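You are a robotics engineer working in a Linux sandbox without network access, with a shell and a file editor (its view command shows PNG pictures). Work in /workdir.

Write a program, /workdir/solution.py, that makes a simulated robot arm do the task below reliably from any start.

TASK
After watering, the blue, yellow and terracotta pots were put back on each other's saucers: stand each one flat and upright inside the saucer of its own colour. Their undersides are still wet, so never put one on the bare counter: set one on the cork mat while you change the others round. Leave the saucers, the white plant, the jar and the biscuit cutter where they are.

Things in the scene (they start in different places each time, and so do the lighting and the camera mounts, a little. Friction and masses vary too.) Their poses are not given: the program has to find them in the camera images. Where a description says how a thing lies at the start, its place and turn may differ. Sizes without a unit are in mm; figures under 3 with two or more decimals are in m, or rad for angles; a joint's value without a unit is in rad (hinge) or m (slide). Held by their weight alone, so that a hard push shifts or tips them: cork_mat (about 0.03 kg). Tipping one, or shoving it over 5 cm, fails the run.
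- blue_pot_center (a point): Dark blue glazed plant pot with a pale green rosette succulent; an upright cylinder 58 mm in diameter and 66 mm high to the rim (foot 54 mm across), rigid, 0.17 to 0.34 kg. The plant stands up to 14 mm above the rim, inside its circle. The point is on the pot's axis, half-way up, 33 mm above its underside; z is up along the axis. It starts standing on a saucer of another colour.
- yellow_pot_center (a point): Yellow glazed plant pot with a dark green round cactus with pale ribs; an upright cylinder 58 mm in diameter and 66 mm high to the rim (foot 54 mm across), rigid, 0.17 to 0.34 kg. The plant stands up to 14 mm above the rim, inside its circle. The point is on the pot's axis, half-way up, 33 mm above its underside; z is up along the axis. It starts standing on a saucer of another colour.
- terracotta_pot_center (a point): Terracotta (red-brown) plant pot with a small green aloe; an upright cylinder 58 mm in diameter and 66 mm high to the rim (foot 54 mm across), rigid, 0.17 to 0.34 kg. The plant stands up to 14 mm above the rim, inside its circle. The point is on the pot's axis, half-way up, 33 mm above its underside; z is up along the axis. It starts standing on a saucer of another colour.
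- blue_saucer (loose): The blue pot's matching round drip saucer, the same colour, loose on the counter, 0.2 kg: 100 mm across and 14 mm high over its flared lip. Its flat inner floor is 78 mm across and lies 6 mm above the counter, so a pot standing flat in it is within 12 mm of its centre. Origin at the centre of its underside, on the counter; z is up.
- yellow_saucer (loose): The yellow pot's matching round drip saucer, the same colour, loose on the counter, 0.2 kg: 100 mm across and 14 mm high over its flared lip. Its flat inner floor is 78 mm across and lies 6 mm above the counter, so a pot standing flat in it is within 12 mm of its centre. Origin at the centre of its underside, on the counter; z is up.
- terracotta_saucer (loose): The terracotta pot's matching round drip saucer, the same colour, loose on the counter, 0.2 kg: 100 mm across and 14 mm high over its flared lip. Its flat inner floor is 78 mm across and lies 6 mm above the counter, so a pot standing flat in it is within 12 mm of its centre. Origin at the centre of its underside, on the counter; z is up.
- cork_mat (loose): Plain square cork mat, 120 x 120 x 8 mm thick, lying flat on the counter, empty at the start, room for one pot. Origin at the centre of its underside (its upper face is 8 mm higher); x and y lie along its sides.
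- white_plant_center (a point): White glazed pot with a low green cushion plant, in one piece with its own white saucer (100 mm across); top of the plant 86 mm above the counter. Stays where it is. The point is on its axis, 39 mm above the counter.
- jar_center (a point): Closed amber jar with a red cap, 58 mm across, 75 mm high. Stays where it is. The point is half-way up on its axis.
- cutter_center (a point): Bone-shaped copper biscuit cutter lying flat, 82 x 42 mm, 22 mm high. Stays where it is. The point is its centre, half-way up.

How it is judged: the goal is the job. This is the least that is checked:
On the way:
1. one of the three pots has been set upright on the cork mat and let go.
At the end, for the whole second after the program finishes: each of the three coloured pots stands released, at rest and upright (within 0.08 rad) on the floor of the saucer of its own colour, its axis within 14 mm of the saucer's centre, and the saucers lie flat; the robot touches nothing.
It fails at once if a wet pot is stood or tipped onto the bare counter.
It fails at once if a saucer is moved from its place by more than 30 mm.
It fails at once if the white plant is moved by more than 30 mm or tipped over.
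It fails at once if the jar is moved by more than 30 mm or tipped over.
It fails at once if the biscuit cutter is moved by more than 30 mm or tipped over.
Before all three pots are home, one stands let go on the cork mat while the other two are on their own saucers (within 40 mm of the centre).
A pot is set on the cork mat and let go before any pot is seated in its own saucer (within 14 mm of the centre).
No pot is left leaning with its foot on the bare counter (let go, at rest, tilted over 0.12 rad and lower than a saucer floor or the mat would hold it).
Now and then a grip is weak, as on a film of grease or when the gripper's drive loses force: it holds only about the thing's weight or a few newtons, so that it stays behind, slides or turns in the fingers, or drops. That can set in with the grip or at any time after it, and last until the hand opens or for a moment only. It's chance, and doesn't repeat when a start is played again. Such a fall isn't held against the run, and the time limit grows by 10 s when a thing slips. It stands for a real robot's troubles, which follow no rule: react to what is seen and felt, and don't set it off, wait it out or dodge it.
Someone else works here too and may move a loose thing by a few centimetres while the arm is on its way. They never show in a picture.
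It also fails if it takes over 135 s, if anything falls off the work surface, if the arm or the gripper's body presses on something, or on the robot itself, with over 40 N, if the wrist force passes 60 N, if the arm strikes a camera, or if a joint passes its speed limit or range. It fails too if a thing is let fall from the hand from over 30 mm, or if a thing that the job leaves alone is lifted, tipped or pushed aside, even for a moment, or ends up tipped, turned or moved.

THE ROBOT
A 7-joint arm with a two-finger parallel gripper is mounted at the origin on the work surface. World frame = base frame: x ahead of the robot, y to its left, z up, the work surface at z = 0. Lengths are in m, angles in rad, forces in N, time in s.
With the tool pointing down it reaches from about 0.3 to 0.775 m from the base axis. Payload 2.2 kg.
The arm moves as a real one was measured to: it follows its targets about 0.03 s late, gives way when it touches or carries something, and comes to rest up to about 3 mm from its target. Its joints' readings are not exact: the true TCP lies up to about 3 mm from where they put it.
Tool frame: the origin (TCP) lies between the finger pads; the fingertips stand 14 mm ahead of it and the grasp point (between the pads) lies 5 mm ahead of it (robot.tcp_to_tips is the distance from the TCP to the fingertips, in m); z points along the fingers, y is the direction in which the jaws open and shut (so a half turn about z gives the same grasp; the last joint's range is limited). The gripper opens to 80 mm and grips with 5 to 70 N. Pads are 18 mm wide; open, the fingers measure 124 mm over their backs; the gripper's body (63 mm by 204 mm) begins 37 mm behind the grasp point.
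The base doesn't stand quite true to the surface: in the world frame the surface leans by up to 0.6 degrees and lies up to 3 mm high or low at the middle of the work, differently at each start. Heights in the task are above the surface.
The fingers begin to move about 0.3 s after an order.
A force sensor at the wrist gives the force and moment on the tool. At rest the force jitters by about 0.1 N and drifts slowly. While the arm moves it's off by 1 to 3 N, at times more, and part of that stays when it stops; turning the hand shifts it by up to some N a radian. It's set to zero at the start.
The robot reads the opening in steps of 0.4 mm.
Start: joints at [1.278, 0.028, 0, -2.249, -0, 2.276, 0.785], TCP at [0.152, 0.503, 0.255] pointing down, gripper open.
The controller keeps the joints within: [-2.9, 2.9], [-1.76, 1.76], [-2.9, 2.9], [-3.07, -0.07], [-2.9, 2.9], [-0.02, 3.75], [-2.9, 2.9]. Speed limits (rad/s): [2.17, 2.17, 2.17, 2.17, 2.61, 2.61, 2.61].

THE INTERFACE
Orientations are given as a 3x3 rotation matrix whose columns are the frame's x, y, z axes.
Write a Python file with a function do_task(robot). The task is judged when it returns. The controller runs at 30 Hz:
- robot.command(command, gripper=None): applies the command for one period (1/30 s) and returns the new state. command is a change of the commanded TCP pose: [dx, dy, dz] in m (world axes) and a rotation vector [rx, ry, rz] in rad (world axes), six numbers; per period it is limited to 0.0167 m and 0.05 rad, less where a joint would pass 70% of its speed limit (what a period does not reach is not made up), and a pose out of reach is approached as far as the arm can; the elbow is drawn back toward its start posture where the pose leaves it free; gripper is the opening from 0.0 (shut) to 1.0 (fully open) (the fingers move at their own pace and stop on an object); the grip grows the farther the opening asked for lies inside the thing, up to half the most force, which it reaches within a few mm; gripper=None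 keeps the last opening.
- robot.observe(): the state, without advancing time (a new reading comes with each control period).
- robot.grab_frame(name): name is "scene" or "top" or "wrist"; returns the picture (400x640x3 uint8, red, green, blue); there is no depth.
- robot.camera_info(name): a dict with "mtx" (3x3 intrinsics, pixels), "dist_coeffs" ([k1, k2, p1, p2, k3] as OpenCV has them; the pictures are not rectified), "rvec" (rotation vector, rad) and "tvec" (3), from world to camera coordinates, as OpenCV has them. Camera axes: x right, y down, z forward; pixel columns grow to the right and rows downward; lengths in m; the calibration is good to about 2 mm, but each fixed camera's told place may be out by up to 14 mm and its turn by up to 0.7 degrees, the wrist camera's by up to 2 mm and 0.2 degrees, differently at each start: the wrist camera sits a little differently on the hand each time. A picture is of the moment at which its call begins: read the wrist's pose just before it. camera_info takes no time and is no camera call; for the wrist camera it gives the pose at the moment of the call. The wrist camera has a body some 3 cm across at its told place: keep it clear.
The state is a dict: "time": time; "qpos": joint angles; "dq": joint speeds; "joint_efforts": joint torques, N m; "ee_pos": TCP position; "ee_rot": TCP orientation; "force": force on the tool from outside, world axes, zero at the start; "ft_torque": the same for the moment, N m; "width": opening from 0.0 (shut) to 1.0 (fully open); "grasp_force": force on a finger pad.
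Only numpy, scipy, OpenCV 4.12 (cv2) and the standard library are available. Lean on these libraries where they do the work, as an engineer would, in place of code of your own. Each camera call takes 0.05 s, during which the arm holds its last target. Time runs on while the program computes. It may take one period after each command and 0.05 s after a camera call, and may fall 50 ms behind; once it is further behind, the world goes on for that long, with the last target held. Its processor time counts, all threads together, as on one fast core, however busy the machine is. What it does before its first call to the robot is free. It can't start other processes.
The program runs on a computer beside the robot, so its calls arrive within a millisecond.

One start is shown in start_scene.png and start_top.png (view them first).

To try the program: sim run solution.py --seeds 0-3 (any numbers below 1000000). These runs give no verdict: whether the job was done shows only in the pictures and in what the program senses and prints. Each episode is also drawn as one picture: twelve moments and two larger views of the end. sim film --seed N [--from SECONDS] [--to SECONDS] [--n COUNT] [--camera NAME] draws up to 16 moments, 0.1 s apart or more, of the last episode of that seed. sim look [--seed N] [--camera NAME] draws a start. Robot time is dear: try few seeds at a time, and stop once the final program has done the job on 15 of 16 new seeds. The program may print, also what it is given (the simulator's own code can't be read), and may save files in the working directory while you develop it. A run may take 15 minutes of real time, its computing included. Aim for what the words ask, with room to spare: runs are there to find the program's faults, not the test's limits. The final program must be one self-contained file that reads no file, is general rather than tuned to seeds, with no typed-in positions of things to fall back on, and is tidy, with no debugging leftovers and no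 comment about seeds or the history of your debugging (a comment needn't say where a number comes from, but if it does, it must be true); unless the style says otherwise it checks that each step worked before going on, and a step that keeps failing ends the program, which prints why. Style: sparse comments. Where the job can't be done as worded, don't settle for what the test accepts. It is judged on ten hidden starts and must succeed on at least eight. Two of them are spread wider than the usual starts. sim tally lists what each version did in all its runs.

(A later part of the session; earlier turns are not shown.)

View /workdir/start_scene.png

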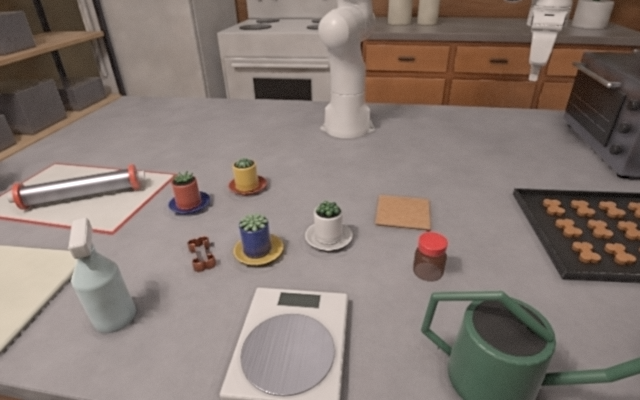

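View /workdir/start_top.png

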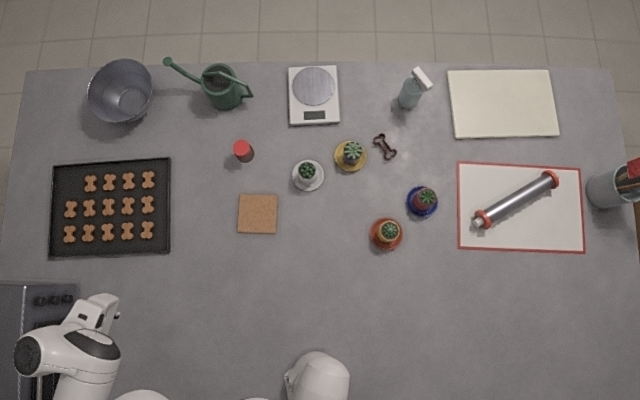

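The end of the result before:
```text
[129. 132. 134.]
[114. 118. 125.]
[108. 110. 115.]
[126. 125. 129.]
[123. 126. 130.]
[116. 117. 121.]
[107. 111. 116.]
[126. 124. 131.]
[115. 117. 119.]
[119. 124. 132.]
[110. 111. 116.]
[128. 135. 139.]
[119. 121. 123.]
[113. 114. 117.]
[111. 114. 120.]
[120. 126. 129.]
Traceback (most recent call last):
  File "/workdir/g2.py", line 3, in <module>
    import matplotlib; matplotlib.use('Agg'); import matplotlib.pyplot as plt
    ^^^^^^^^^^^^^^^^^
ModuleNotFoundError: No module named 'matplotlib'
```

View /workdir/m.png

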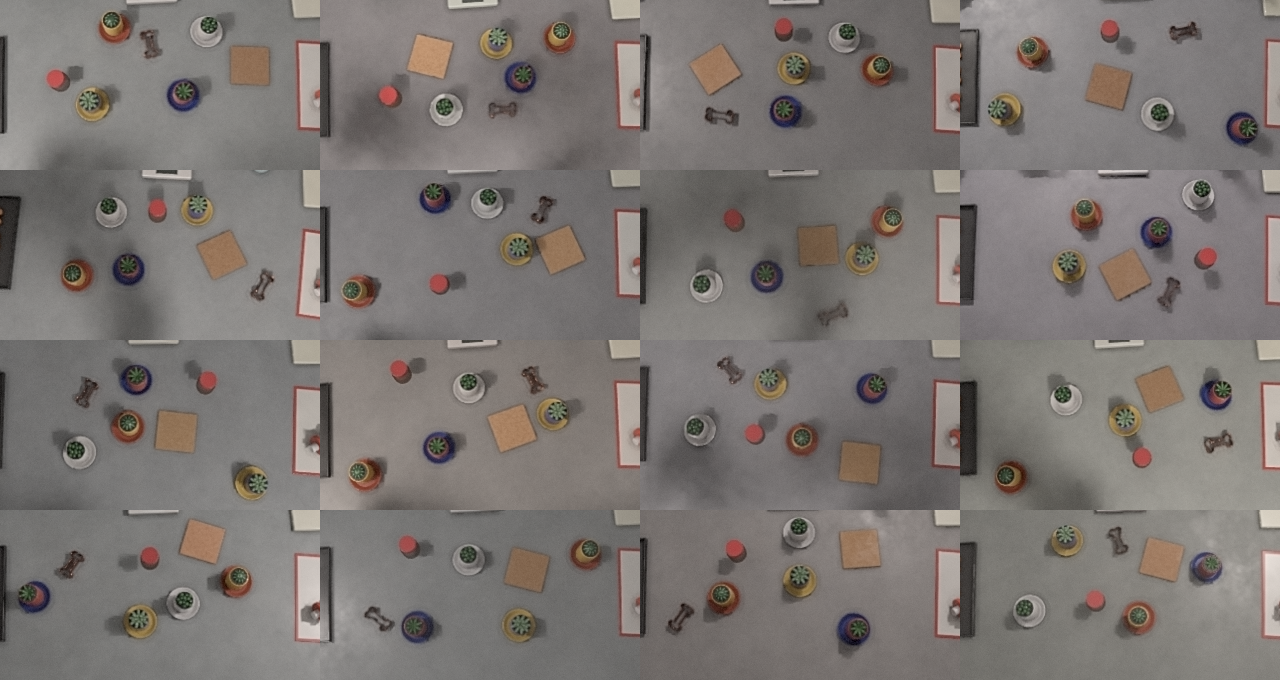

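```bash
cd /workdir; python3 - <<'E'
import cv2,numpy as np,pickle
ids=list(range(1,7))+list(range(9,19))
L=pickle.load(open('d/ex1.pkl','rb'))
def hs(ims):
    H=np.zeros((100,360))
    for im in ims:
        im=im.astype('f4'); g=np.median(im.reshape(-1,3),0); im=im/g*g.mean()/255
        h=cv2.cvtColor(im.astype('f4'),cv2.COLOR_RGB2HSV).reshape(-1,3)
        h=h[h[:,2]>0.12]
        H+=np.histogram2d(h[:,1],(h[:,0]+60)%360,bins=[100,360],range=[[0,1],[0,360]])[0]
    o=cv2.applyColorMap(np.clip(np.log1p(H)*45,0,255).astype('u1'),cv2.COLORMAP_JET)
    o=cv2.resize(o,None,fx=4,fy=4,interpolation=0)
    for k in range(0,360,10):
        cv2.line(o,(k*4,0),(k*4,400),(255,255,255),1);cv2.putText(o,str(k-60),(k*4,395),0,.4,(255,255,255))
    for k in range(0,100,10): cv2.line(o,(0,k*4),(1440,k*4),(255,255,255),1)
    return o
a=hs([cv2.imread(f'pics/look_{i}.png')[120:290,175:450,::-1] for i in ids])
b=hs([l[3] for l in L if l[0]=='wrist'][2:])
cv2.imwrite('m.png',np.vstack([a,b]))
E
```

View /workdir/m.png

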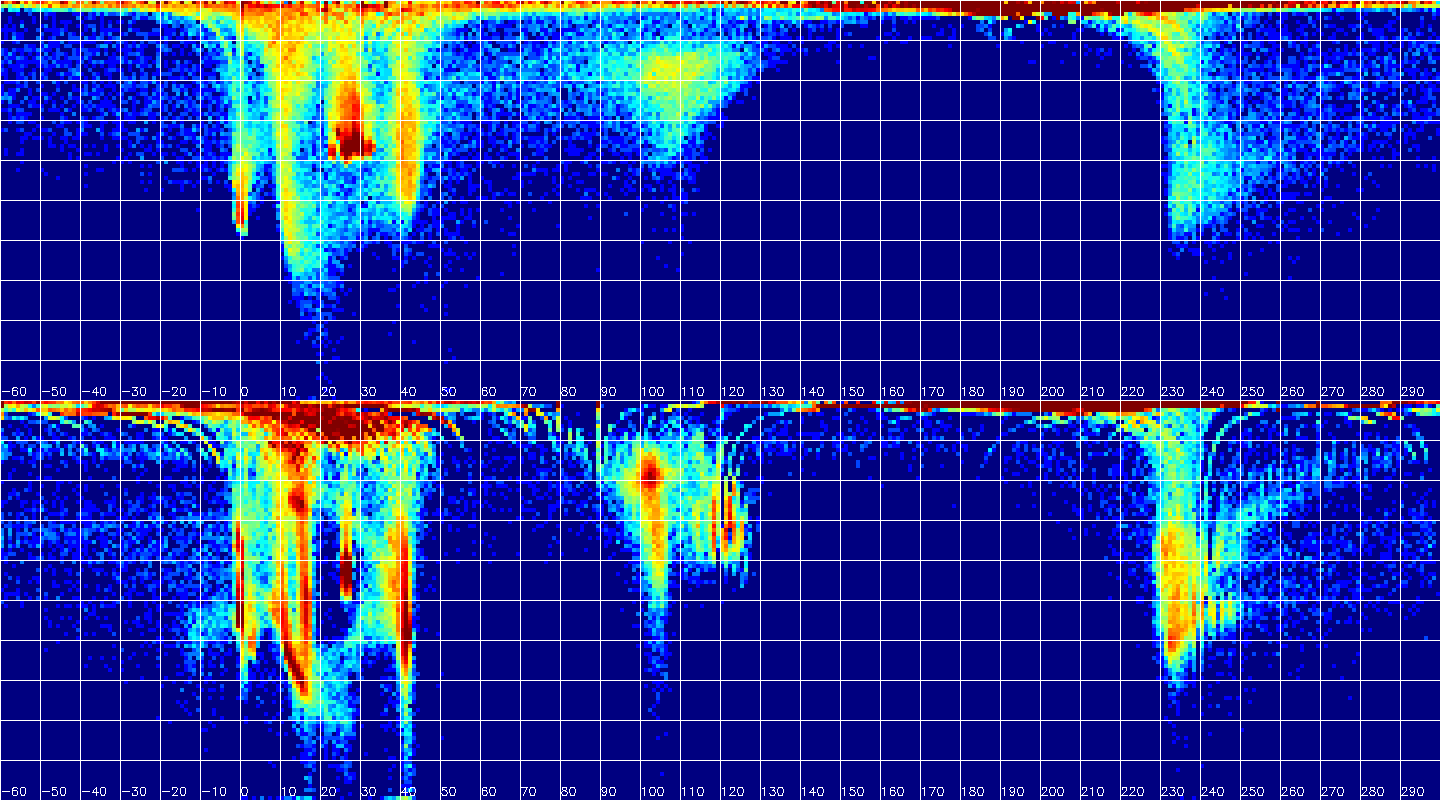

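```bash
cd /workdir; cat > solution.py <<'E'
"""Stand each plant pot in the saucer of its own colour, using the cork mat as the spare place."""
import cv2
import numpy as np
from scipy.ndimage import distance_transform_edt, gaussian_filter1d
from scipy.optimize import least_squares
from scipy.sparse import coo_matrix
from scipy.sparse.csgraph import dijkstra
from scipy.spatial.transform import Rotation

cv2.setNumThreads(1)

COLOURS = ("blue", "yellow", "terracotta")
MAT = "mat"
# Lowest hue, highest hue (degrees) and least saturation, after white balance.
HUES = {
    "blue": (212, 270, 0.18),
    "yellow": (34, 58, 0.25),
    "terracotta": (4, 21, 0.28),
    "cork": (19, 37, 0.20),
    "cap": (-10, 6, 0.28),
    "green": (78, 140, 0.10),
}

POT_RADIUS, POT_HEIGHT, SOIL_RADIUS, PLANT_HEIGHT = 0.029, 0.066, 0.0265, 0.014
LIP_RADIUS, LIP_HEIGHT, FLOOR_HEIGHT = 0.050, 0.0135, 0.006
MAT_HALF, MAT_HEIGHT = 0.060, 0.008
JAR_HEIGHT, PLANT_LEVEL = 0.075, 0.077

RATE = 30
REACH = (0.33, 0.775)
MAX_OPENING, GRIP_OPENING = 0.080, 0.048
GRIP_HEIGHT = 0.057  # TCP above the pot's underside; keeps the hand's body off the plant
LOOK_HEIGHT = 0.175
NEAR_HEIGHT = 0.118  # TCP above the pot's underside for the last look before gripping
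LOW_CARRY, HIGH_CARRY = 0.042, 0.105  # pot's underside above the counter
PASS_DISTANCE = 0.090  # between the axes of a pot carried low and a standing thing
SEATED = 0.008
TRIES = 5


class StepFailed(Exception):
    pass


def distance(a, b):
    return float(np.hypot(a[0] - b[0], a[1] - b[1]))


def at_height(point, z):
    return np.array([point[0], point[1], z])


def circle_points(centre, radii, count):
    """Points on level circles, shaped (count, len(radii), 3)."""
    angles = np.linspace(0, 2 * np.pi, count, endpoint=False)
    rays = np.column_stack([np.cos(angles), np.sin(angles), np.zeros(count)])
    return np.asarray(centre) + rays[:, None, :] * np.asarray(radii)[None, :, None]


class Grid:
    """A square map of a level plane; rows run along x and columns along y."""

    def __init__(self, centre, half, step):
        self.step = step
        self.size = 2 * int(round(half / step)) + 1
        self.corner = np.asarray(centre[:2]) - step * (self.size // 2)
        self.xy = self.corner + step * np.moveaxis(np.indices((self.size, self.size)), 0, -1)

    def range_from(self, point):
        return np.hypot(self.xy[..., 0] - point[0], self.xy[..., 1] - point[1])

    def cell(self, point):
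        index = np.rint((np.asarray(point[:2]) - self.corner) / self.step).astype(int)
        return tuple(np.clip(index, 0, self.size - 1))

    def band_mean(self, layer, inner, outer, square_turn=None):
        """Mean of the layer over a round (or square) band about every cell."""
        reach = int(outer / self.step * (1 if square_turn is None else 1.42)) + 1
        u, v = self.step * np.mgrid[-reach:reach + 1, -reach:reach + 1]
        if square_turn is None:
            radius = np.hypot(u, v)
        else:
            c, s = np.cos(square_turn), np.sin(square_turn)
            radius = np.maximum(abs(c * u + s * v), abs(c * v - s * u))
        kernel = np.float32((radius >= inner) & (radius <= outer))
        return cv2.filter2D(layer, -1, kernel / kernel.sum(), borderType=cv2.BORDER_CONSTANT)

    def peak(self, score, allowed):
        index = np.unravel_index(np.argmax(np.where(allowed, score, -np.inf)), score.shape)
        return float(score[index]), self.xy[index]


class View:
    """One calibrated picture, split into colour layers."""

    def __init__(self, picture, info):
        self.mtx, self.dist, self.rvec, self.tvec = (
            np.asarray(info[key], float) for key in ("mtx", "dist_coeffs", "rvec", "tvec"))
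        self.rot = cv2.Rodrigues(self.rvec)[0]
        self.eye = -self.rot.T @ self.tvec
        self.rgb = np.float32(picture) / 255
        coarse = self.rgb[::6, ::6].reshape(-1, 3)
        neutral = coarse[np.ptp(coarse, axis=1) < 0.2 * coarse.max(axis=1)]
        grey = np.median(neutral, axis=0)
        self.rgb *= np.float32(0.5 / grey)
        self.hue, saturation, self.value = cv2.split(cv2.cvtColor(self.rgb, cv2.COLOR_RGB2HSV))
        self.chroma = saturation * self.value
        self.saturation = self.chroma / (self.value + 0.03)
        self.clear = np.ones_like(self.hue)

    def in_hue(self, name):
        low, high, _ = HUES[name]
        return ((self.hue >= low) & (self.hue <= high)) | (self.hue >= low + 360)

    def mask(self, name):
        return self.clear * (self.in_hue(name) & (self.saturation > HUES[name][2]))

    def project(self, points):
        pixels = cv2.projectPoints(points.reshape(-1, 3), self.rvec, self.tvec, self.mtx, self.dist)[0]
        return np.float32(pixels).reshape(*points.shape[:-1], 2)

    def hide_pot(self, foot):
        """Leave the pixels covered by this pot out of later searches."""
        ends = [circle_points(foot + [0, 0, z], [POT_RADIUS + 0.003], 24) for z in (0, POT_HEIGHT + 0.006)]
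        outline = cv2.convexHull(np.int32(self.project(np.concatenate(ends))).reshape(-1, 2))
        cv2.fillConvexPoly(self.clear, outline, 0)

    def on_plane(self, grid, z, *layers):
        """The layers as they would look from straight above if they lay at height z."""
        origin = self.rot @ at_height(grid.corner, z) + self.tvec
        to_camera = np.column_stack([grid.step * self.rot[:, 1], grid.step * self.rot[:, 0], origin])
        maps = cv2.initUndistortRectifyMap(self.mtx, self.dist, np.linalg.inv(to_camera), np.eye(3),
                                           (grid.size, grid.size), cv2.CV_32FC1)
        return [cv2.remap(layer, *maps, cv2.INTER_LINEAR) for layer in layers]

    def disc_score(self, grid, z, name, inner, outer):
        layer, = self.on_plane(grid, z, self.mask(name))
        return grid.band_mean(layer, inner, outer) - grid.band_mean(layer, outer + 0.003, outer + 0.012)

    def fit_circle(self, name, centre, radius, sign, z_spread):
        """Fit a level circle to where the colour begins (sign 1) or ends (sign -1) going outward."""
        strength = self.chroma * self.in_hue(name)
        z_guess = centre[2]
        for window in (0.005, 0.0025):
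            points = circle_points(centre, radius + np.arange(-window, window, 0.00025), 120)
            pixels = self.project(points)
            profile, seen = (cv2.remap(layer, pixels, None, cv2.INTER_LINEAR) for layer in (strength, self.clear))
            slope = sign * gaussian_filter1d(profile, 2, axis=1, order=1, mode="nearest")
            steepest = slope.max(axis=1) * (seen.min(axis=1) > 0.99)
            sharp = steepest > max(0.002, 0.25 * np.percentile(steepest, 90))
            if sharp.sum() < 15:
                return None
            rays = points[np.arange(len(points)), slope.argmax(axis=1)][sharp] - self.eye

            def misfit(c):
                edge = self.eye + rays * (c[2] - self.eye[2]) / rays[:, 2:]
                return np.linalg.norm(edge - c, axis=1) - radius

            def residuals(c):
                return np.append(misfit(c) / 0.0004, (c[2] - z_guess) / z_spread)

            def robust_edges(squares):
                rho = np.array([np.log1p(squares), 1 / (1 + squares), -1 / (1 + squares) ** 2])
                rho[:, -1] = squares[-1], 1, 0
                return rho

            centre = least_squares(residuals, centre, loss=robust_edges, x_scale=0.001, max_nfev=30).x
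        return centre if np.sum(abs(misfit(centre)) < 0.0007) >= 18 else None

    def find_pot(self, colour, guess, search, lifts=(0,)):
        """Centre of the pot's underside, found from its rim; lifts are heights to try about the guess."""
        grid = Grid(guess, search + 0.032, 0.001)
        glaze, green = self.mask(colour), self.mask("green")
        soil = np.float32((self.value < 0.36) & (self.saturation < 0.25))
        near = grid.range_from(guess) <= search
        best_score, best = 0.3, None
        for z in guess[2] + POT_HEIGHT + np.asarray(lifts):
            rim, inside = self.on_plane(grid, z, glaze, np.maximum(green, soil) - glaze)
            score, xy = grid.peak(np.minimum(1.5 * grid.band_mean(rim, SOIL_RADIUS, POT_RADIUS), 1)
                                  * grid.band_mean(inside, 0.012, SOIL_RADIUS - 0.001).clip(0), near)
            if np.sqrt(score) > best_score:
                best_score, best = np.sqrt(score), at_height(xy, z)
        rim = None if best is None else self.fit_circle(colour, best, SOIL_RADIUS, 1, 0.004)
        return None if rim is None else rim - [0, 0, POT_HEIGHT]

    def find_saucer(self, colour, guess, z_spread):
        """Centre of the saucer's floor, found from its lip."""
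        rise = LIP_HEIGHT - FLOOR_HEIGHT
        grid = Grid(guess, 0.13, 0.0015)
        layer, = self.on_plane(grid, guess[2] + rise, self.mask(colour))
        score, xy = grid.peak(grid.band_mean(layer, 0.042, LIP_RADIUS) - grid.band_mean(layer, 0.051, 0.059),
                              grid.range_from(guess) < 0.07)
        if score < 0.15:
            return None
        lip = self.fit_circle(colour, at_height(xy, guess[2] + rise), LIP_RADIUS, -1, z_spread)
        return None if lip is None else lip - [0, 0, rise]

    def find_mat(self, guess):
        """Centre of the mat's upper face."""
        grid = Grid(guess, 0.16, 0.0025)
        cork, = self.on_plane(grid, guess[2], self.mask("cork"))
        near = grid.range_from(guess) < 0.07
        peaks = [grid.peak(grid.band_mean(cork, MAT_HALF - 0.012, MAT_HALF, turn)
                           - grid.band_mean(cork, MAT_HALF, MAT_HALF + 0.012, turn), near)
                 for turn in np.radians(np.arange(0, 90, 5))]
        score, xy = max(peaks, key=lambda peak: peak[0])
        return at_height(xy, guess[2]) if score > 0.18 else None

    def bystander_score(self, grid, name):
        if name == "jar":
            return self.disc_score(grid, JAR_HEIGHT, "cap", 0, 0.028)
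        return self.disc_score(grid, PLANT_LEVEL, "green", 0, 0.026)


class Scene:
    """Where things are. Places (saucers, mat) and pots are given by the point a pot's underside rests on."""

    def __init__(self, top):
        grid = Grid((0.5, 0), 0.6, 0.0025)
        free = (grid.range_from((0, 0)) < REACH[1] + 0.03) & (grid.xy[..., 0] > 0.2)
        self.places, self.pots, self.bystanders = {}, {}, {}

        def claim(name, score, least, radius):
            nonlocal free
            best, xy = grid.peak(score, free)
            if best < least:
                raise StepFailed(f"cannot find the {name} in the top picture")
            free = free & (grid.range_from(xy) > radius)
            return xy

        plants = top.bystander_score(grid, "white plant")
        has_plant = np.clip(cv2.dilate(plants, np.ones((11, 11))) / 0.2, 0, 1)
        for colour in COLOURS:
            score = has_plant * top.disc_score(grid, LIP_HEIGHT, colour, 0.036, LIP_RADIUS)
            self.places[colour] = at_height(claim(f"{colour} saucer", score, 0.15, 0.07), FLOOR_HEIGHT)
        cork, = top.on_plane(grid, MAT_HEIGHT, top.mask("cork"))
        score = grid.band_mean(cork, 0, 0.07) - grid.band_mean(cork, 0.088, 0.1)
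        self.places[MAT] = at_height(claim("cork mat", score, 0.4, 0.07), MAT_HEIGHT)
        self.bystanders["white plant"] = claim("white plant", plants, 0.12, 0.06)
        self.bystanders["jar"] = claim("jar", top.bystander_score(grid, "jar"), 0.35, 0.05)

        # The bare counter is smooth, so sharp edges mark whatever lies on it.
        rgb, = top.on_plane(grid, 0.01, top.rgb)
        rgb = cv2.GaussianBlur(rgb, None, 1)
        slope = cv2.magnitude(*(cv2.Sobel(rgb, -1, *order) for order in ((1, 0), (0, 1)))).max(axis=2)
        self.open_counter = grid.step * distance_transform_edt(slope < 0.2)
        self.grid = grid

    def correct_top_camera(self, shift):
        self.places[MAT][:2] += shift
        self.grid.corner += shift
        for name in self.bystanders:
            self.bystanders[name] = self.bystanders[name] + shift

    def refresh_bystanders(self, view):
        for name, least in (("jar", 0.75), ("white plant", 0.4)):
            grid = Grid(self.bystanders[name], 0.09, 0.002)
            near = grid.range_from(self.bystanders[name]) < 0.045
            score, xy = grid.peak(view.bystander_score(grid, name), near)
            seen, = view.on_plane(grid, JAR_HEIGHT, view.clear)
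            if score > least and seen[grid.range_from(xy) < 0.035].min() > 0.99:
                self.bystanders[name] = xy

    def standing_things(self, but):
        pots = [foot[:2] for colour, foot in self.pots.items() if colour != but]
        return np.array(pots + list(self.bystanders.values()))

    def place_under(self, colour):
        """The place this pot is on or against, or None if it is away from all of them."""
        name = min(self.places, key=lambda place: distance(self.places[place], self.pots[colour]))
        return name if distance(self.places[name], self.pots[colour]) < 0.045 else None

    def is_home(self, colour):
        foot, floor = self.pots[colour], self.places[colour]
        return distance(foot, floor) < SEATED and abs(foot[2] - floor[2]) < 0.006

    def hand_turn(self, point, colour):
        """The turn of the hand that keeps fingers and body farthest from the neighbours."""
        outward = np.arctan2(point[1], point[0])
        turns = outward + np.radians(np.arange(-90, 91, 5))
        dx, dy = (self.standing_things(colour) - point[:2]).T[:, :, None]
        along = abs(dx * np.cos(turns) + dy * np.sin(turns))
        across = abs(dy * np.cos(turns) - dx * np.sin(turns))

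        def gap(half_along, half_across):
            return np.hypot((along - half_along).clip(0), (across - half_across).clip(0)) - POT_RADIUS

        cost = 40 * (0.035 - gap(0.013, 0.062)).clip(0) + 15 * (0.015 - gap(0.032, 0.102)).clip(0)
        return turns[np.argmin(cost.sum(axis=0) + 0.1 * (turns - outward) ** 2)]

    def route(self, start, goal, colour):
        """A path round standing things and over open counter, and the height to carry the pot at."""
        grid = Grid((0.5, 0), 0.55, 0.01)
        things = self.standing_things(colour)
        nearest = np.min([grid.range_from(thing) for thing in things], axis=0)
        cells = np.rint((grid.xy - self.grid.corner) / self.grid.step).astype(int).clip(0, self.grid.size - 1)
        open_counter = self.open_counter[cells[..., 0], cells[..., 1]]
        radius = grid.range_from((0, 0))
        farthest = max(np.hypot(*start[:2]), np.hypot(*goal[:2]), REACH[1] - 0.06)
        cost = (1 + 150 * (0.125 - nearest).clip(0) + 4000 * (PASS_DISTANCE + 0.008 - nearest).clip(0)
                + 80 * (0.05 - open_counter).clip(0)
                + 4000 * ((REACH[0] - radius).clip(0) + (radius - farthest).clip(0))).ravel()

        index = np.arange(cost.size).reshape(radius.shape)
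        tails, heads, weights = [], [], []
        for step in ((0, 1), (1, 0), (1, 1), (1, -1), (1, 2), (2, 1), (1, -2), (2, -1)):
            tails.append(index[2:-2, 2:-2].ravel())
            heads.append(tails[-1] + step[0] * grid.size + step[1])
            weights.append(np.hypot(*step) * (cost[tails[-1]] + cost[heads[-1]]))
        graph = coo_matrix((np.concatenate(weights), (np.concatenate(tails), np.concatenate(heads))),
                           shape=(cost.size, cost.size))
        _, onward = dijkstra(graph, directed=False, indices=index[grid.cell(goal)], return_predecessors=True)
        nodes = [index[grid.cell(start)]]
        while onward[nodes[-1]] >= 0:
            nodes.append(onward[nodes[-1]])
        path = np.vstack([[start[:2]] * 6, grid.xy.reshape(-1, 2)[nodes[1:-1]], [goal[:2]] * 6])
        path = gaussian_filter1d(path, 1.3, axis=0, mode="nearest")

        gaps = np.linalg.norm(path[:, None] - things, axis=2)
        needed = np.minimum(PASS_DISTANCE, np.minimum(gaps[0], gaps[-1]) - 0.003)
        return path, LOW_CARRY if (gaps >= needed).all() else HIGH_CARRY


class Arm:
    def __init__(self, robot):
        self.robot = robot
        self.state = robot.observe()

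    @property
    def position(self):
        return np.array(self.state["ee_pos"])

    @property
    def opening(self):
        return self.state["width"] * MAX_OPENING

    @property
    def upward_force(self):
        return self.state["force"][2]

    def wait(self, seconds):
        for _ in range(round(seconds * RATE)):
            self.state = self.robot.command(np.zeros(6))

    def view(self, camera="wrist"):
        info = self.robot.camera_info(camera)
        return View(self.robot.grab_frame(camera), info)

    def set_jaws(self, opening):
        self.state = self.robot.command(np.zeros(6), gripper=opening / MAX_OPENING)
        self.wait(0.45)
        for _ in range(15):
            before = self.opening
            self.wait(0.1)
            if abs(self.opening - before) < 0.0006:
                break

    def follow(self, points, turn=None, speed=0.35, stop=None):
        """Move through the points with the tool pointing down; False if stop() ended the move."""
        self.state = self.robot.observe()
        path = np.vstack([self.position, points])
        along = np.r_[0, np.cumsum(np.linalg.norm(np.diff(path, axis=0), axis=1))]
        rot = np.asarray(self.state["ee_rot"])
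        heading = np.arctan2(rot[1, 0], rot[0, 0])
        level = Rotation.from_euler("xz", [np.pi, heading]) * Rotation.from_matrix(rot).inv()
        spin = level.as_rotvec() + [0, 0, 0 if turn is None else turn - heading]

        cruise = max(2, int(np.ceil(RATE * max(along[-1] / speed, np.linalg.norm(spin) / 1.0))))
        ramp = np.hanning(7 + int(40 * speed))
        shares = np.convolve(np.ones(cruise) / cruise, ramp / ramp.sum())
        travelled = np.r_[0, np.cumsum(shares)] * along[-1]
        steps = np.diff(np.column_stack([np.interp(travelled, along, axis) for axis in path.T]), axis=0)
        for step, share in zip(steps, shares):
            self.state = self.robot.command(np.r_[step, spin * share])
            if stop is not None and stop():
                return False
        self.wait(0.13)
        return True

    def go(self, point, turn=None, speed=0.35, stop=None):
        return self.follow([point], turn, speed, stop)

    def rise(self, z, speed=0.15):
        self.state = self.robot.observe()
        if self.position[2] < z - 0.005:
            self.go(at_height(self.position, z), speed=speed)

    def lower_onto(self, point, speed, force):
        """Go down toward the point; True if something pushed back by the given force on the way."""
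        free = self.upward_force
        return not self.go(point, speed=speed, stop=lambda: self.upward_force - free > force)

    def holds_pot(self):
        return abs(self.opening - 2 * POT_RADIUS) < 0.004


class Job:
    def __init__(self, robot):
        self.arm = Arm(robot)
        self.scene = Scene(self.arm.view("top"))
        self.mat_used = False

    def say(self, text):
        print(f"{self.arm.state['time']:6.1f} s  {text}")

    def hover(self, point, colour, height=LOOK_HEIGHT):
        self.arm.rise(height - 0.03)
        self.arm.go(at_height(point, height), self.scene.hand_turn(point, colour))
        view = self.arm.view()
        self.scene.refresh_bystanders(view)
        return view

    def survey(self):
        """Measure each saucer and the pot on it with the wrist camera."""
        scene, shifts = self.scene, []
        for saucer in sorted(COLOURS, key=lambda name: -scene.places[name][1]):
            rough = floor = scene.places[saucer]
            for _ in range(TRIES):
                self.arm.go(at_height(floor, LOOK_HEIGHT + 0.02), np.arctan2(floor[1], floor[0]))
                view = self.arm.view()
                pots = {colour: view.find_pot(colour, floor, 0.06, (-0.006, 0, 0.006))
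                        for colour in COLOURS if colour not in scene.pots}
                pots = {colour: foot for colour, foot in pots.items() if foot is not None}
                for foot in pots.values():
                    view.hide_pot(foot)
                found = view.find_saucer(saucer, floor, 0.004)
                if found is not None:
                    floor = found
                    if len(pots) == 1:
                        break
            else:
                raise StepFailed(f"cannot make out the {saucer} saucer and its pot")
            scene.places[saucer] = floor
            scene.pots.update(pots)
            shifts.append((floor - rough)[:2])
        scene.correct_top_camera(np.median(shifts, axis=0))
        scene.places[MAT][2] += np.mean([scene.places[colour][2] for colour in COLOURS]) - FLOOR_HEIGHT

    def measure_place(self, view, name):
        guess = self.scene.places[name]
        found = view.find_mat(guess) if name == MAT else view.find_saucer(name, guess, 0.0003)
        if found is not None:
            self.scene.places[name] = at_height(found, guess[2])
        return found is not None

    def locate(self, colour):
        """Hover over the pot and measure it and the place under it, looking wider if it is not there."""
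        scene = self.scene
        guess = scene.pots[colour]
        for height, search in ((LOOK_HEIGHT, 0.07), (0.23, 0.13), (0.32, 0.25)):
            view = self.hover(guess, colour, height)
            foot = view.find_pot(colour, at_height(guess, FLOOR_HEIGHT), search, (-0.008, 0, 0.008))
            if foot is not None:
                scene.pots[colour] = foot
                view.hide_pot(foot)
                for name, place in list(scene.places.items()):
                    if distance(place, foot) < 0.08:
                        self.measure_place(view, name)
                return
        raise StepFailed(f"cannot see the {colour} pot standing upright anywhere near")

    def pick(self, colour):
        """Grip the pot and lift it a little; False if that did not work and the hand is empty."""
        arm, scene = self.arm, self.scene
        self.locate(colour)
        for _ in range(TRIES):
            aim = scene.pots[colour]
            arm.go(aim + [0, 0, NEAR_HEIGHT], scene.hand_turn(aim, colour), speed=0.15)
            foot = arm.view().find_pot(colour, aim, 0.06)
            if foot is None:
                return False
            scene.pots[colour] = foot
            if distance(foot, aim) < 0.004:
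                break
        else:
            return False

        if arm.lower_onto(foot + [0, 0, GRIP_HEIGHT], 0.07, 7):
            self.say("touched something on the way down to the pot")
            return False
        between = arm.view().find_pot(colour, foot, 0.03)
        if between is not None and distance(between, arm.position) > 0.006:
            self.say("the pot is not between the fingers")
            return False
        arm.set_jaws(GRIP_OPENING)
        if not arm.holds_pot() or arm.state["grasp_force"] < 10:
            self.say(f"poor grip: {arm.opening * 1000:.0f} mm, {arm.state['grasp_force']:.0f} N")
            arm.set_jaws(MAX_OPENING)
            return False

        arm.go(arm.position + [0, 0, 0.02], speed=0.06)
        if not arm.holds_pot() or self.sag(self.held_foot(arm.view(), colour)) > 0.006:
            self.say("the pot slides in the fingers: setting it back")
            if arm.holds_pot():
                arm.lower_onto(at_height(arm.position, foot[2] + GRIP_HEIGHT), 0.025, 4)
            arm.set_jaws(MAX_OPENING)
            return False
        return True

    def held_foot(self, view, colour):
        """Where the underside of the pot in the hand is, as seen or else as gripped."""
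        gripped = self.arm.position - [0, 0, GRIP_HEIGHT]
        foot = view.find_pot(colour, gripped, 0.015, np.arange(-0.024, 0.006, 0.004))
        return gripped if foot is None else foot

    def sag(self, foot):
        return self.arm.position[2] - GRIP_HEIGHT - foot[2]

    def lost(self):
        return not self.arm.holds_pot()

    def carry(self, colour, target):
        arm, scene = self.arm, self.scene
        goal = scene.places[target]
        path, clearance = scene.route(arm.position, goal, colour)
        z = max(goal[2], scene.pots[colour][2]) - FLOOR_HEIGHT + clearance + GRIP_HEIGHT
        return (arm.go(at_height(arm.position, z), speed=0.08, stop=self.lost)
                and arm.follow(np.column_stack([path, np.full(len(path), z)]), scene.hand_turn(goal, colour),
                               speed=0.18, stop=self.lost))

    def aim_error(self, colour, target):
        """From the held pot's underside to the middle of the place, or None if the place is not seen."""
        view = self.arm.view()
        foot = self.held_foot(view, colour)
        view.hide_pot(foot)
        return self.scene.places[target] - foot if self.measure_place(view, target) else None

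    def set_down(self, colour, target):
        """Centre the held pot over the place and lower it until it stands; False if it fell first."""
        arm = self.arm
        tolerance = 0.012 if target == MAT else 0.005
        clear_z = arm.position[2]
        for _ in range(2 * TRIES):
            error = self.aim_error(colour, target)
            if self.lost():
                return False
            if error is None:
                arm.rise(arm.position[2] + 0.025)
            elif np.hypot(*error[:2]) > tolerance:
                arm.rise(clear_z, speed=0.08)
                turn = self.scene.hand_turn(self.scene.places[target], colour)
                arm.go(arm.position + at_height(error, 0), turn, speed=0.1, stop=self.lost)
            elif error[2] < -0.022:
                arm.lower_onto(arm.position + error + [0, 0, 0.014], 0.07, 6)
            elif arm.lower_onto(arm.position + error - [0, 0, 0.007], 0.018, 4):
                error = self.aim_error(colour, target)
                if error is None or np.hypot(*error[:2]) < 1.5 * tolerance:
                    return True
                arm.rise(clear_z, speed=0.08)
            elif arm.position[2] - GRIP_HEIGHT < self.scene.places[target][2] - 0.003:
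                return True  # too weak a grip to push back: the pot stands and the fingers slid down it
        raise StepFailed(f"cannot set the {colour} pot down on the {target}")

    def transfer(self, colour, target):
        arm, scene = self.arm, self.scene
        self.say(f"{colour} pot to the {'cork mat' if target == MAT else 'saucer'}")
        if not self.pick(colour):
            return
        if not (self.carry(colour, target) and self.set_down(colour, target)):
            self.say(f"the {colour} pot slipped from the fingers")
        scene.pots[colour] = at_height(arm.position, scene.places[target][2])
        arm.set_jaws(MAX_OPENING)
        self.locate(colour)

    def arrived(self, colour, target):
        if target == MAT:
            return distance(self.scene.pots[colour], self.scene.places[MAT]) < 0.028
        return self.scene.is_home(colour)

    def move(self, colour, target):
        for _ in range(TRIES):
            self.transfer(colour, target)
            if self.arrived(colour, target):
                return
        raise StepFailed(f"the {colour} pot is not on the {target} place after {TRIES} tries")

    def plan(self):
        """Park one pot on the mat, then fill each saucer as it comes free; the shortest such order."""
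        places = self.scene.places
        start = {colour: self.scene.place_under(colour) for colour in COLOURS}
        if set(start.values()) != set(COLOURS):
            raise StepFailed(f"expected one pot on each saucer, saw {start}")

        def detour(colour):
            source, home = places[start[colour]], places[colour]
            return distance(source, places[MAT]) + distance(places[MAT], home) - distance(source, home)

        parked = min((colour for colour in COLOURS if start[colour] != colour), key=detour, default=COLOURS[0])
        moves, vacant = [(parked, MAT)], start[parked]
        while vacant != parked:
            moves.append((vacant, vacant))
            vacant = start[vacant]
        return moves + [(parked, parked)]

    def run(self):
        self.survey()
        moves = self.plan()
        for colour, target in moves:
            self.move(colour, target)
        for colour in COLOURS:
            if colour != moves[-1][0]:
                self.locate(colour)
                if not self.scene.is_home(colour):
                    self.move(colour, colour)
        offsets = (f"{colour} {1000 * distance(self.scene.pots[colour], self.scene.places[colour]):.1f} mm"
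                   for colour in COLOURS)
        self.say("all pots are home; off centre by " + ", ".join(offsets))


def do_task(robot):
    try:
        Job(robot).run()
    except StepFailed as failure:
        print("Stopped:", failure)
E
cat > t1.py <<'E'
import pickle,time,numpy as np,cv2
from solution import *
np.set_printoptions(precision=4,suppress=True)
L=pickle.load(open('d/ex1.pkl','rb'))
t=time.process_time(); sc=Scene(View(L[0][3],L[0][2])); print(time.process_time()-t, sc.places, sc.bystanders)
W=[l for l in L if l[0]=='wrist']
for l in W[1:]:
    t=time.process_time();v=View(l[3],l[2]); print('eye',v.eye,time.process_time()-t)
    for s,p in (('yellow','blue'),('blue','terracotta'),('terracotta','yellow')):
        t=time.process_time();f=v.find_pot(p,sc.places[s],0.06,(-.006,0,.006));t1=time.process_time()-t
        if f is not None: v.hide_pot(f)
        print('  ',p,f,s,v.find_saucer(s,sc.places[s],0.004),round(t1,3),round(time.process_time()-t-t1,3))
    print('   mat',v.find_mat(sc.places['mat'])); sc.refresh_bystanders(v); print('  ',sc.bystanders)
ids=list(range(1,7))+list(range(9,19)); O=[]
for i in ids:
    im=cv2.imread(f'pics/look_{i}.png'); v=View(im[...,::-1],L[0][2]); sc=Scene(v)
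    sc.pots={c:sc.places[c] for c in COLOURS}
    oc=sc.open_counter==0; pts=np.c_[sc.grid.xy[oc],np.full(oc.sum(),.01)]
    px=v.project(pts).astype(int); px=px[(px[:,0]<640)&(px[:,1]<400)&(px.min(1)>=0)]; im[px[:,1],px[:,0],1]=200
    for k,p in list(sc.places.items())+[(k,at_height(p,.077)) for k,p in sc.bystanders.items()]:
        q=v.project(p[None])[0].astype(int); cv2.putText(im,k[0],(q[0]-4,q[1]+4),0,.5,(255,255,255),2)
    for a,b in (('blue','yellow'),('yellow','terracotta'),('terracotta','blue'),('blue','mat')):
        sc.pots={c:sc.places[c] for c in COLOURS if c!=b}
        t=time.process_time();path,h=sc.route(sc.places[a],sc.places[b],a)
        cv2.polylines(im,[v.project(np.c_[path,0*path[:,0]]).astype('i4')],False,(255,0,0) if h<.05 else (0,0,255))
    O.append(im[100:300,140:500])
print(time.process_time()-t)
cv2.imwrite('m.png',np.vstack([np.hstack(O[i:i+4]) for i in range(0,16,4)]))
E
python3 t1.py
```

View /workdir/m.png

```text
1.196590285 {'blue': array([ 0.485 , -0.0875,  0.006 ]), 'yellow': array([0.46  , 0.1825, 0.006 ]), 'terracotta': array([0.7  , 0.12 , 0.006]), 'mat': array([ 0.575, -0.295,  0.008])} {'white plant': array([ 0.6825, -0.165 ]), 'jar': array([0.5275, 0.2825])}
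eye [0.5239 0.1616 0.4285] 0.00687305699999996
   blue [ 0.4496  0.1819 -0.0128] yellow [0.4508 0.1814 0.0041] 0.068 0.028
   terracotta [ 0.4816 -0.0993 -0.0066] blue [ 0.4807 -0.0938  0.0006] 0.061 0.027
   yellow None terracotta None 0.049 0.017
   mat None
   {'white plant': array([ 0.6825, -0.165 ]), 'jar': array([0.5175, 0.2805])}
eye [ 0.5235 -0.088   0.4284] 0.007276754999999913
   blue [ 0.4472  0.1875 -0.0001] yellow [0.4455 0.1854 0.0021] 0.063 0.03
   terracotta [ 0.4759 -0.0888 -0.0152] blue [ 0.4758 -0.0891  0.0009] 0.07 0.025
   yellow None terracotta None 0.045 0.015
   mat [ 0.5725 -0.2975  0.008 ]
   {'white plant': array([ 0.6825, -0.165 ]), 'jar': array([0.5175, 0.2805])}
eye [ 0.5242 -0.0679  0.2786] 0.007210951000000243
   blue None yellow [0.4456 0.1852 0.0058] 0.057 0.034
   terracotta [ 0.4775 -0.0886  0.0031] blue [ 0.4761 -0.0888  0.0049] 0.069 0.03
   yellow None terracotta None 0.054 0.019
   mat [ 0.5725 -0.295   0.008 ]
   {'white plant': array([ 0.6825, -0.165 ]), 'jar': array([0.5175, 0.2805])}
eye [0.5239 0.1818 0.2786] 0.007114978999999799
   blue [0.4519 0.1813 0.0053] yellow [0.4505 0.1815 0.0069] 0.062 0.026
   terracotta None blue [ 0.4811 -0.0934  0.0045] 0.047 0.022
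   yellow None terracotta None 0.046 0.015
   mat None
   {'white plant': array([ 0.6825, -0.165 ]), 'jar': array([0.5175, 0.2825])}
eye [0.6941 0.1319 0.2784] 0.0075241510000001455
   blue None yellow [0.4465 0.1784 0.0052] 0.07 0.036
   terracotta [ 0.4725 -0.0951 -0.0026] blue [ 0.4782 -0.0946  0.0066] 0.097 0.032
   yellow [0.6941 0.1231 0.0076] terracotta [0.689  0.1209 0.0072] 0.072 0.033
   mat None
   {'white plant': array([ 0.6825, -0.165 ]), 'jar': array([0.5215, 0.2785])}
eye [0.6944 0.1318 0.2181] 0.008434321999999383
   blue None yellow [0.4463 0.1789 0.0062] 0.077 0.045
   terracotta None blue None 0.082 0.027
   yellow [0.6939 0.1235 0.0098] terracotta [0.6887 0.1213 0.0081] 0.078 0.032
   mat None
   {'white plant': array([ 0.6825, -0.165 ]), 'jar': array([0.5215, 0.2785])}
0.00889546799999863
```

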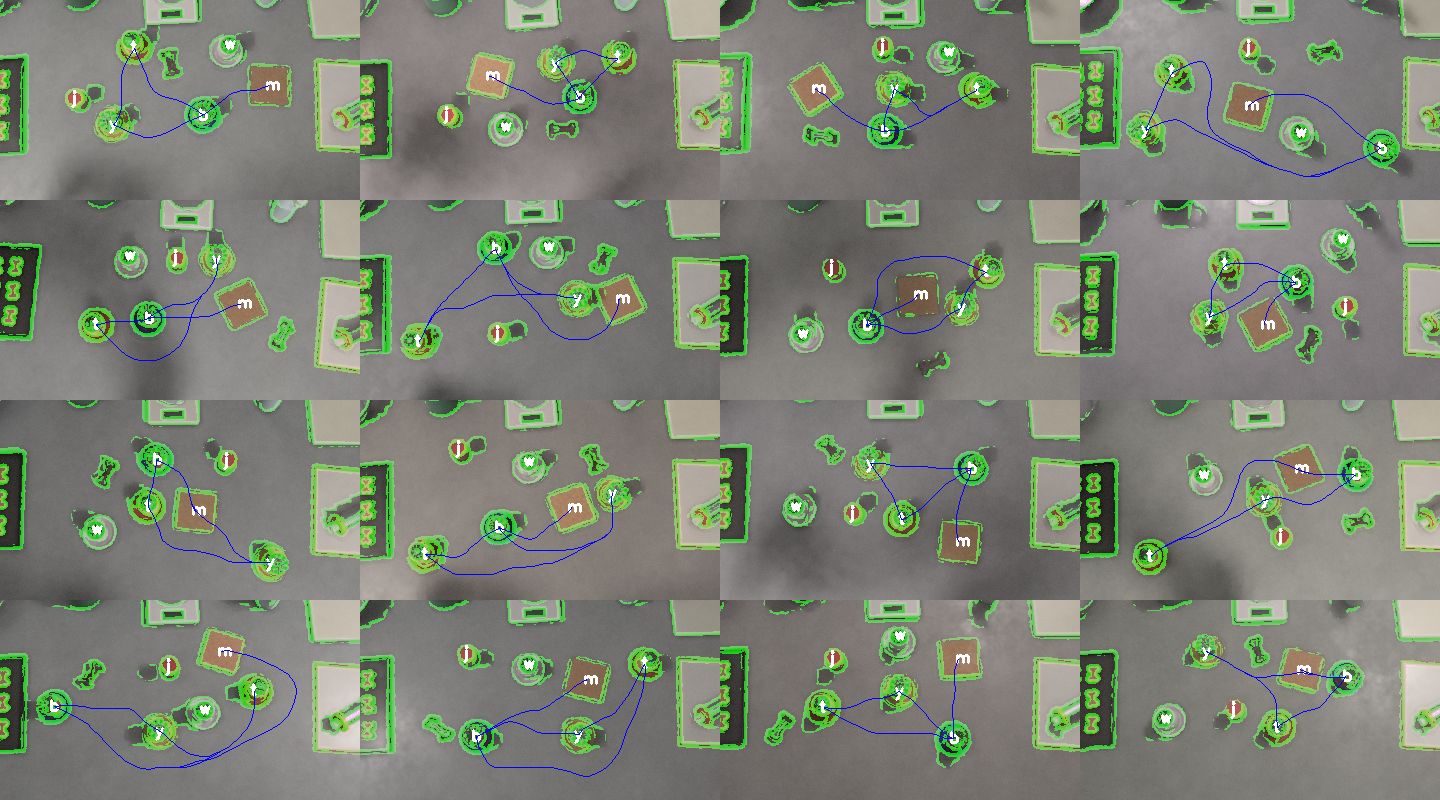

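```bash
cd /workdir; cat > wrap.txt <<'E'

import pickle as _pk, time as _tm
_inner = do_task
class _Rec:
    def __init__(s, r): s.r=r; s.frames=[]; s.states=[]; s.tcp_to_tips=r.tcp_to_tips
    def observe(s): return s.r.observe()
    def camera_info(s,n): return s.r.camera_info(n)
    def command(s,c,gripper=None):
        st=s.r.command(c,gripper=gripper); s.states.append((st,gripper)); return st
    def grab_frame(s,n):
        st=s.r.observe(); ci=s.r.camera_info(n); im=s.r.grab_frame(n); s.frames.append((n,st,ci,im)); return im
_calls=[]
def _spy(name):
    f=getattr(View,name)
    def g(self,*a):
        r=f(self,*a); _calls.append((len(_R.frames)-1,name,tuple(np.array(x) if isinstance(x,np.ndarray) else x for x in a),None if r is None else np.array(r))); return r
    setattr(View,name,g)
for _n in ('find_pot','find_saucer','find_mat','hide_pot'): _spy(_n)
def do_task(robot):
    global _R
    _R=_Rec(robot); _calls.clear()
    try: _inner(_R)
    finally:
        import zlib
        tag='%08x'%zlib.crc32(_R.frames[0][3].tobytes()+str(_R.states[-1][0]['time']).encode())
        _pk.dump((_R.frames,_R.states,_calls),open(f'd/r_{tag}.pkl','wb')); print('log',tag)
E
cat > dev.sh <<'E'
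cat solution.py wrap.txt > dev.py; sim run dev.py --seeds $1
E
cat > show.py <<'E'
import sys,pickle,numpy as np,cv2
from solution import *
np.set_printoptions(precision=1,suppress=True,linewidth=200)
F,S,C=pickle.load(open(f'd/r_{sys.argv[1]}.pkl','rb'))
a,b=(int(sys.argv[2]),int(sys.argv[3])) if len(sys.argv)>2 else (0,len(F))
O=[]
for i in range(a,min(b,len(F))):
    n,s,ci,im=F[i]; v=View(im,ci); im=im[...,::-1].copy(); txt=''
    for k,name,args,r in C:
        if k!=i or name=='hide_pot': continue
        txt+=f" | {name[5:]} {args[0][:3] if isinstance(args[0],str) else ''} {None if r is None else r*1000}"
        if r is None: continue
        for dz,R in {'find_pot':((.066,.0265),(0,.027)),'find_saucer':((.0075,.05),),'find_mat':((0,.06),)}[name]:
            for q in v.project(circle_points(r+[0,0,dz],[R],48)).reshape(-1,2): cv2.circle(im,tuple(int(round(x)) for x in q),1,(255,255,0),-1)
    print(i,'t%.1f'%s['time'],s['ee_pos']*1000,'w%.1f g%.0f fz%.1f'%(s['width']*80,s['grasp_force'],s['force'][2]),txt)
    cv2.putText(im,str(i),(5,25),0,.9,(0,255,255),2); O.append(im)
O=O[:20]; w=4 if len(O)>6 else 2
while len(O)%w: O.append(0*O[0])
M=np.vstack([np.hstack(O[i:i+w]) for i in range(0,len(O),w)])
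cv2.imwrite('m.png',cv2.resize(M,None,fx=.7,fy=.7,interpolation=cv2.INTER_AREA) if w==4 else M)
E
time bash dev.sh 0
```

```text
seed 0: ran (8.1 s, 0.93 s of it while the program computed)
  peaks (forces smoothed over 0.04 s; joint_speed as a share of its limit): {'wrist_N': 1.93, 'joint_speed': 0.22}
  printed:
    Stopped: cannot make out the yellow saucer and its pot
    log 2bfad814
seed 0 drawn, picture: /workdir/pics/film_2_0.png
1 run

real	0m13.351s
user	0m0.041s
sys	0m0.005s
```

```bash
cd /workdir; python3 show.py 2bfad814
```

View /workdir/m.png

```text
0 t0.0 [151.4 501.8 254.1] w80.2 g0 fz0.0 
1 t2.6 [459.6 182.6 195. ] w80.2 g0 fz-0.4  | pot blu [452.4 180.5   5.9] | pot yel [468.1 187.   10.6] | pot ter None | saucer yel [450.9 181.1   7. ]
2 t3.7 [451.4 181.8 194.9] w80.2 g0 fz-0.1  | pot blu [452.7 180.6   5.6] | pot yel [465.3 189.   19.1] | pot ter None | saucer yel [451.1 181.3   7. ]
3 t4.7 [451.3 181.5 194.8] w80.2 g0 fz-0.1  | pot blu [452.7 180.6   5.8] | pot yel [465.3 188.8  17.3] | pot ter None | saucer yel [451.  181.2   7. ]
4 t5.6 [451.1 181.3 195. ] w80.2 g0 fz0.0  | pot blu [452.6 180.6   5.5] | pot yel [466.1 187.   12. ] | pot ter None | saucer yel [451.1 181.2   7.3]
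5 t6.6 [451.1 181.3 195. ] w80.2 g0 fz-0.4  | pot blu [452.7 180.6   5.5] | pot yel [465.8 187.2  11.2] | pot ter None | saucer yel [451.1 181.2   7.2]
```

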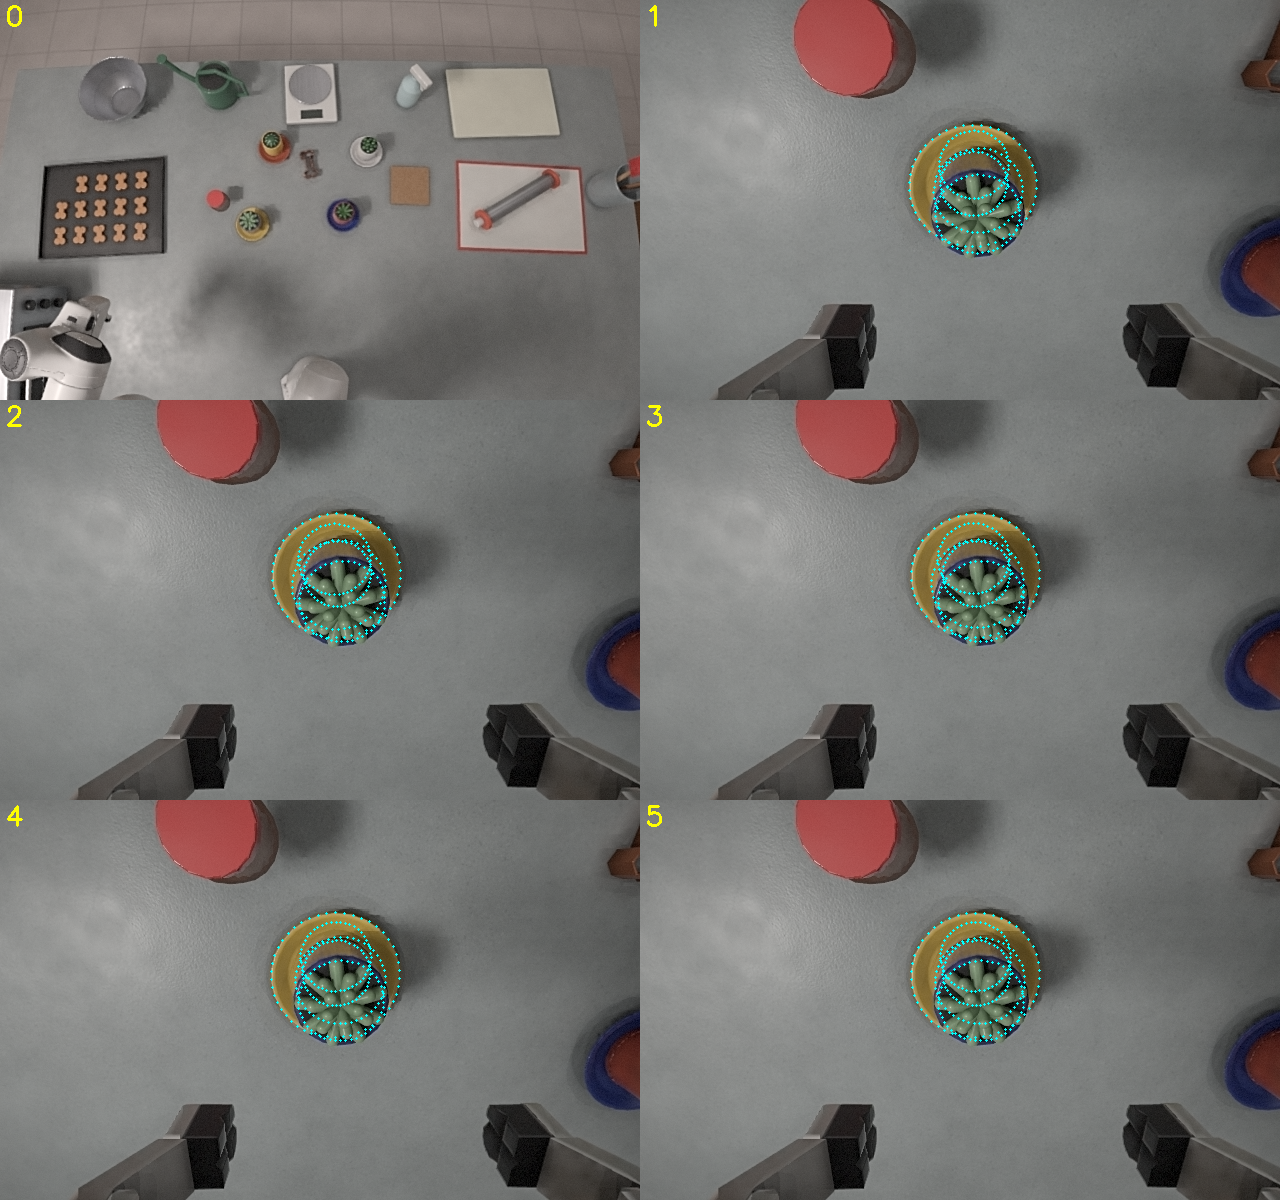

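```bash
cd /workdir; python3 - <<'E'
s=open('solution.py').read()
a=s.index("        best_score, best = 0.3, None"); b=s.index("        rim = None if best is None")
s=s[:a]+'''        best_score, best = 0.3, None
        for z in guess[2] + POT_HEIGHT + np.asarray(lifts):
            rim, inside, seen = self.on_plane(grid, z, glaze, np.maximum(green, soil) - glaze, self.clear)
            seen = grid.band_mean(seen, 0.012, POT_RADIUS).clip(0.35)
            rim = grid.band_mean(rim, SOIL_RADIUS, POT_RADIUS) / seen
            inside = grid.band_mean(inside, 0.012, SOIL_RADIUS - 0.001) / seen
            score, xy = grid.peak(np.sqrt(rim.clip(0, 1)) * inside.clip(0, 1) ** 2, near)
            if score > best_score:
                best_score, best = score, at_height(xy, z)
'''+s[b:]
s=s.replace("for colour in COLOURS if colour not in scene.pots}","for colour in COLOURS if colour != saucer and colour not in scene.pots}")
s=s.replace("""        parked = min((colour for colour in COLOURS if start[colour] != colour), key=detour, default=COLOURS[0])""","""        parked = min(COLOURS, key=detour)""")
s=s.replace("        self.mat_used = False\n","")
open('solution.py','w').write(s)
E
time bash dev.sh 0
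```

```text
seed 0: ran (65.43 s, 1.17 s of it while the program computed)
  peaks (forces smoothed over 0.04 s; joint_speed as a share of its limit): {'wrist_N': 5.16, 'joint_speed': 0.59}
  printed:
       5.8 s  terracotta pot to the cork mat
      18.2 s  blue pot to the saucer
      31.7 s  yellow pot to the saucer
      44.4 s  terracotta pot to the saucer
      63.9 s  all pots are home; off centre by blue 0.1 mm, yellow 0.9 mm, terracotta 1.8 mm
    log d9b27d4d
seed 0 drawn, picture: /workdir/pics/film_3_0.png
1 run

real	1m26.314s
user	0m0.051s
sys	0m0.012s
```

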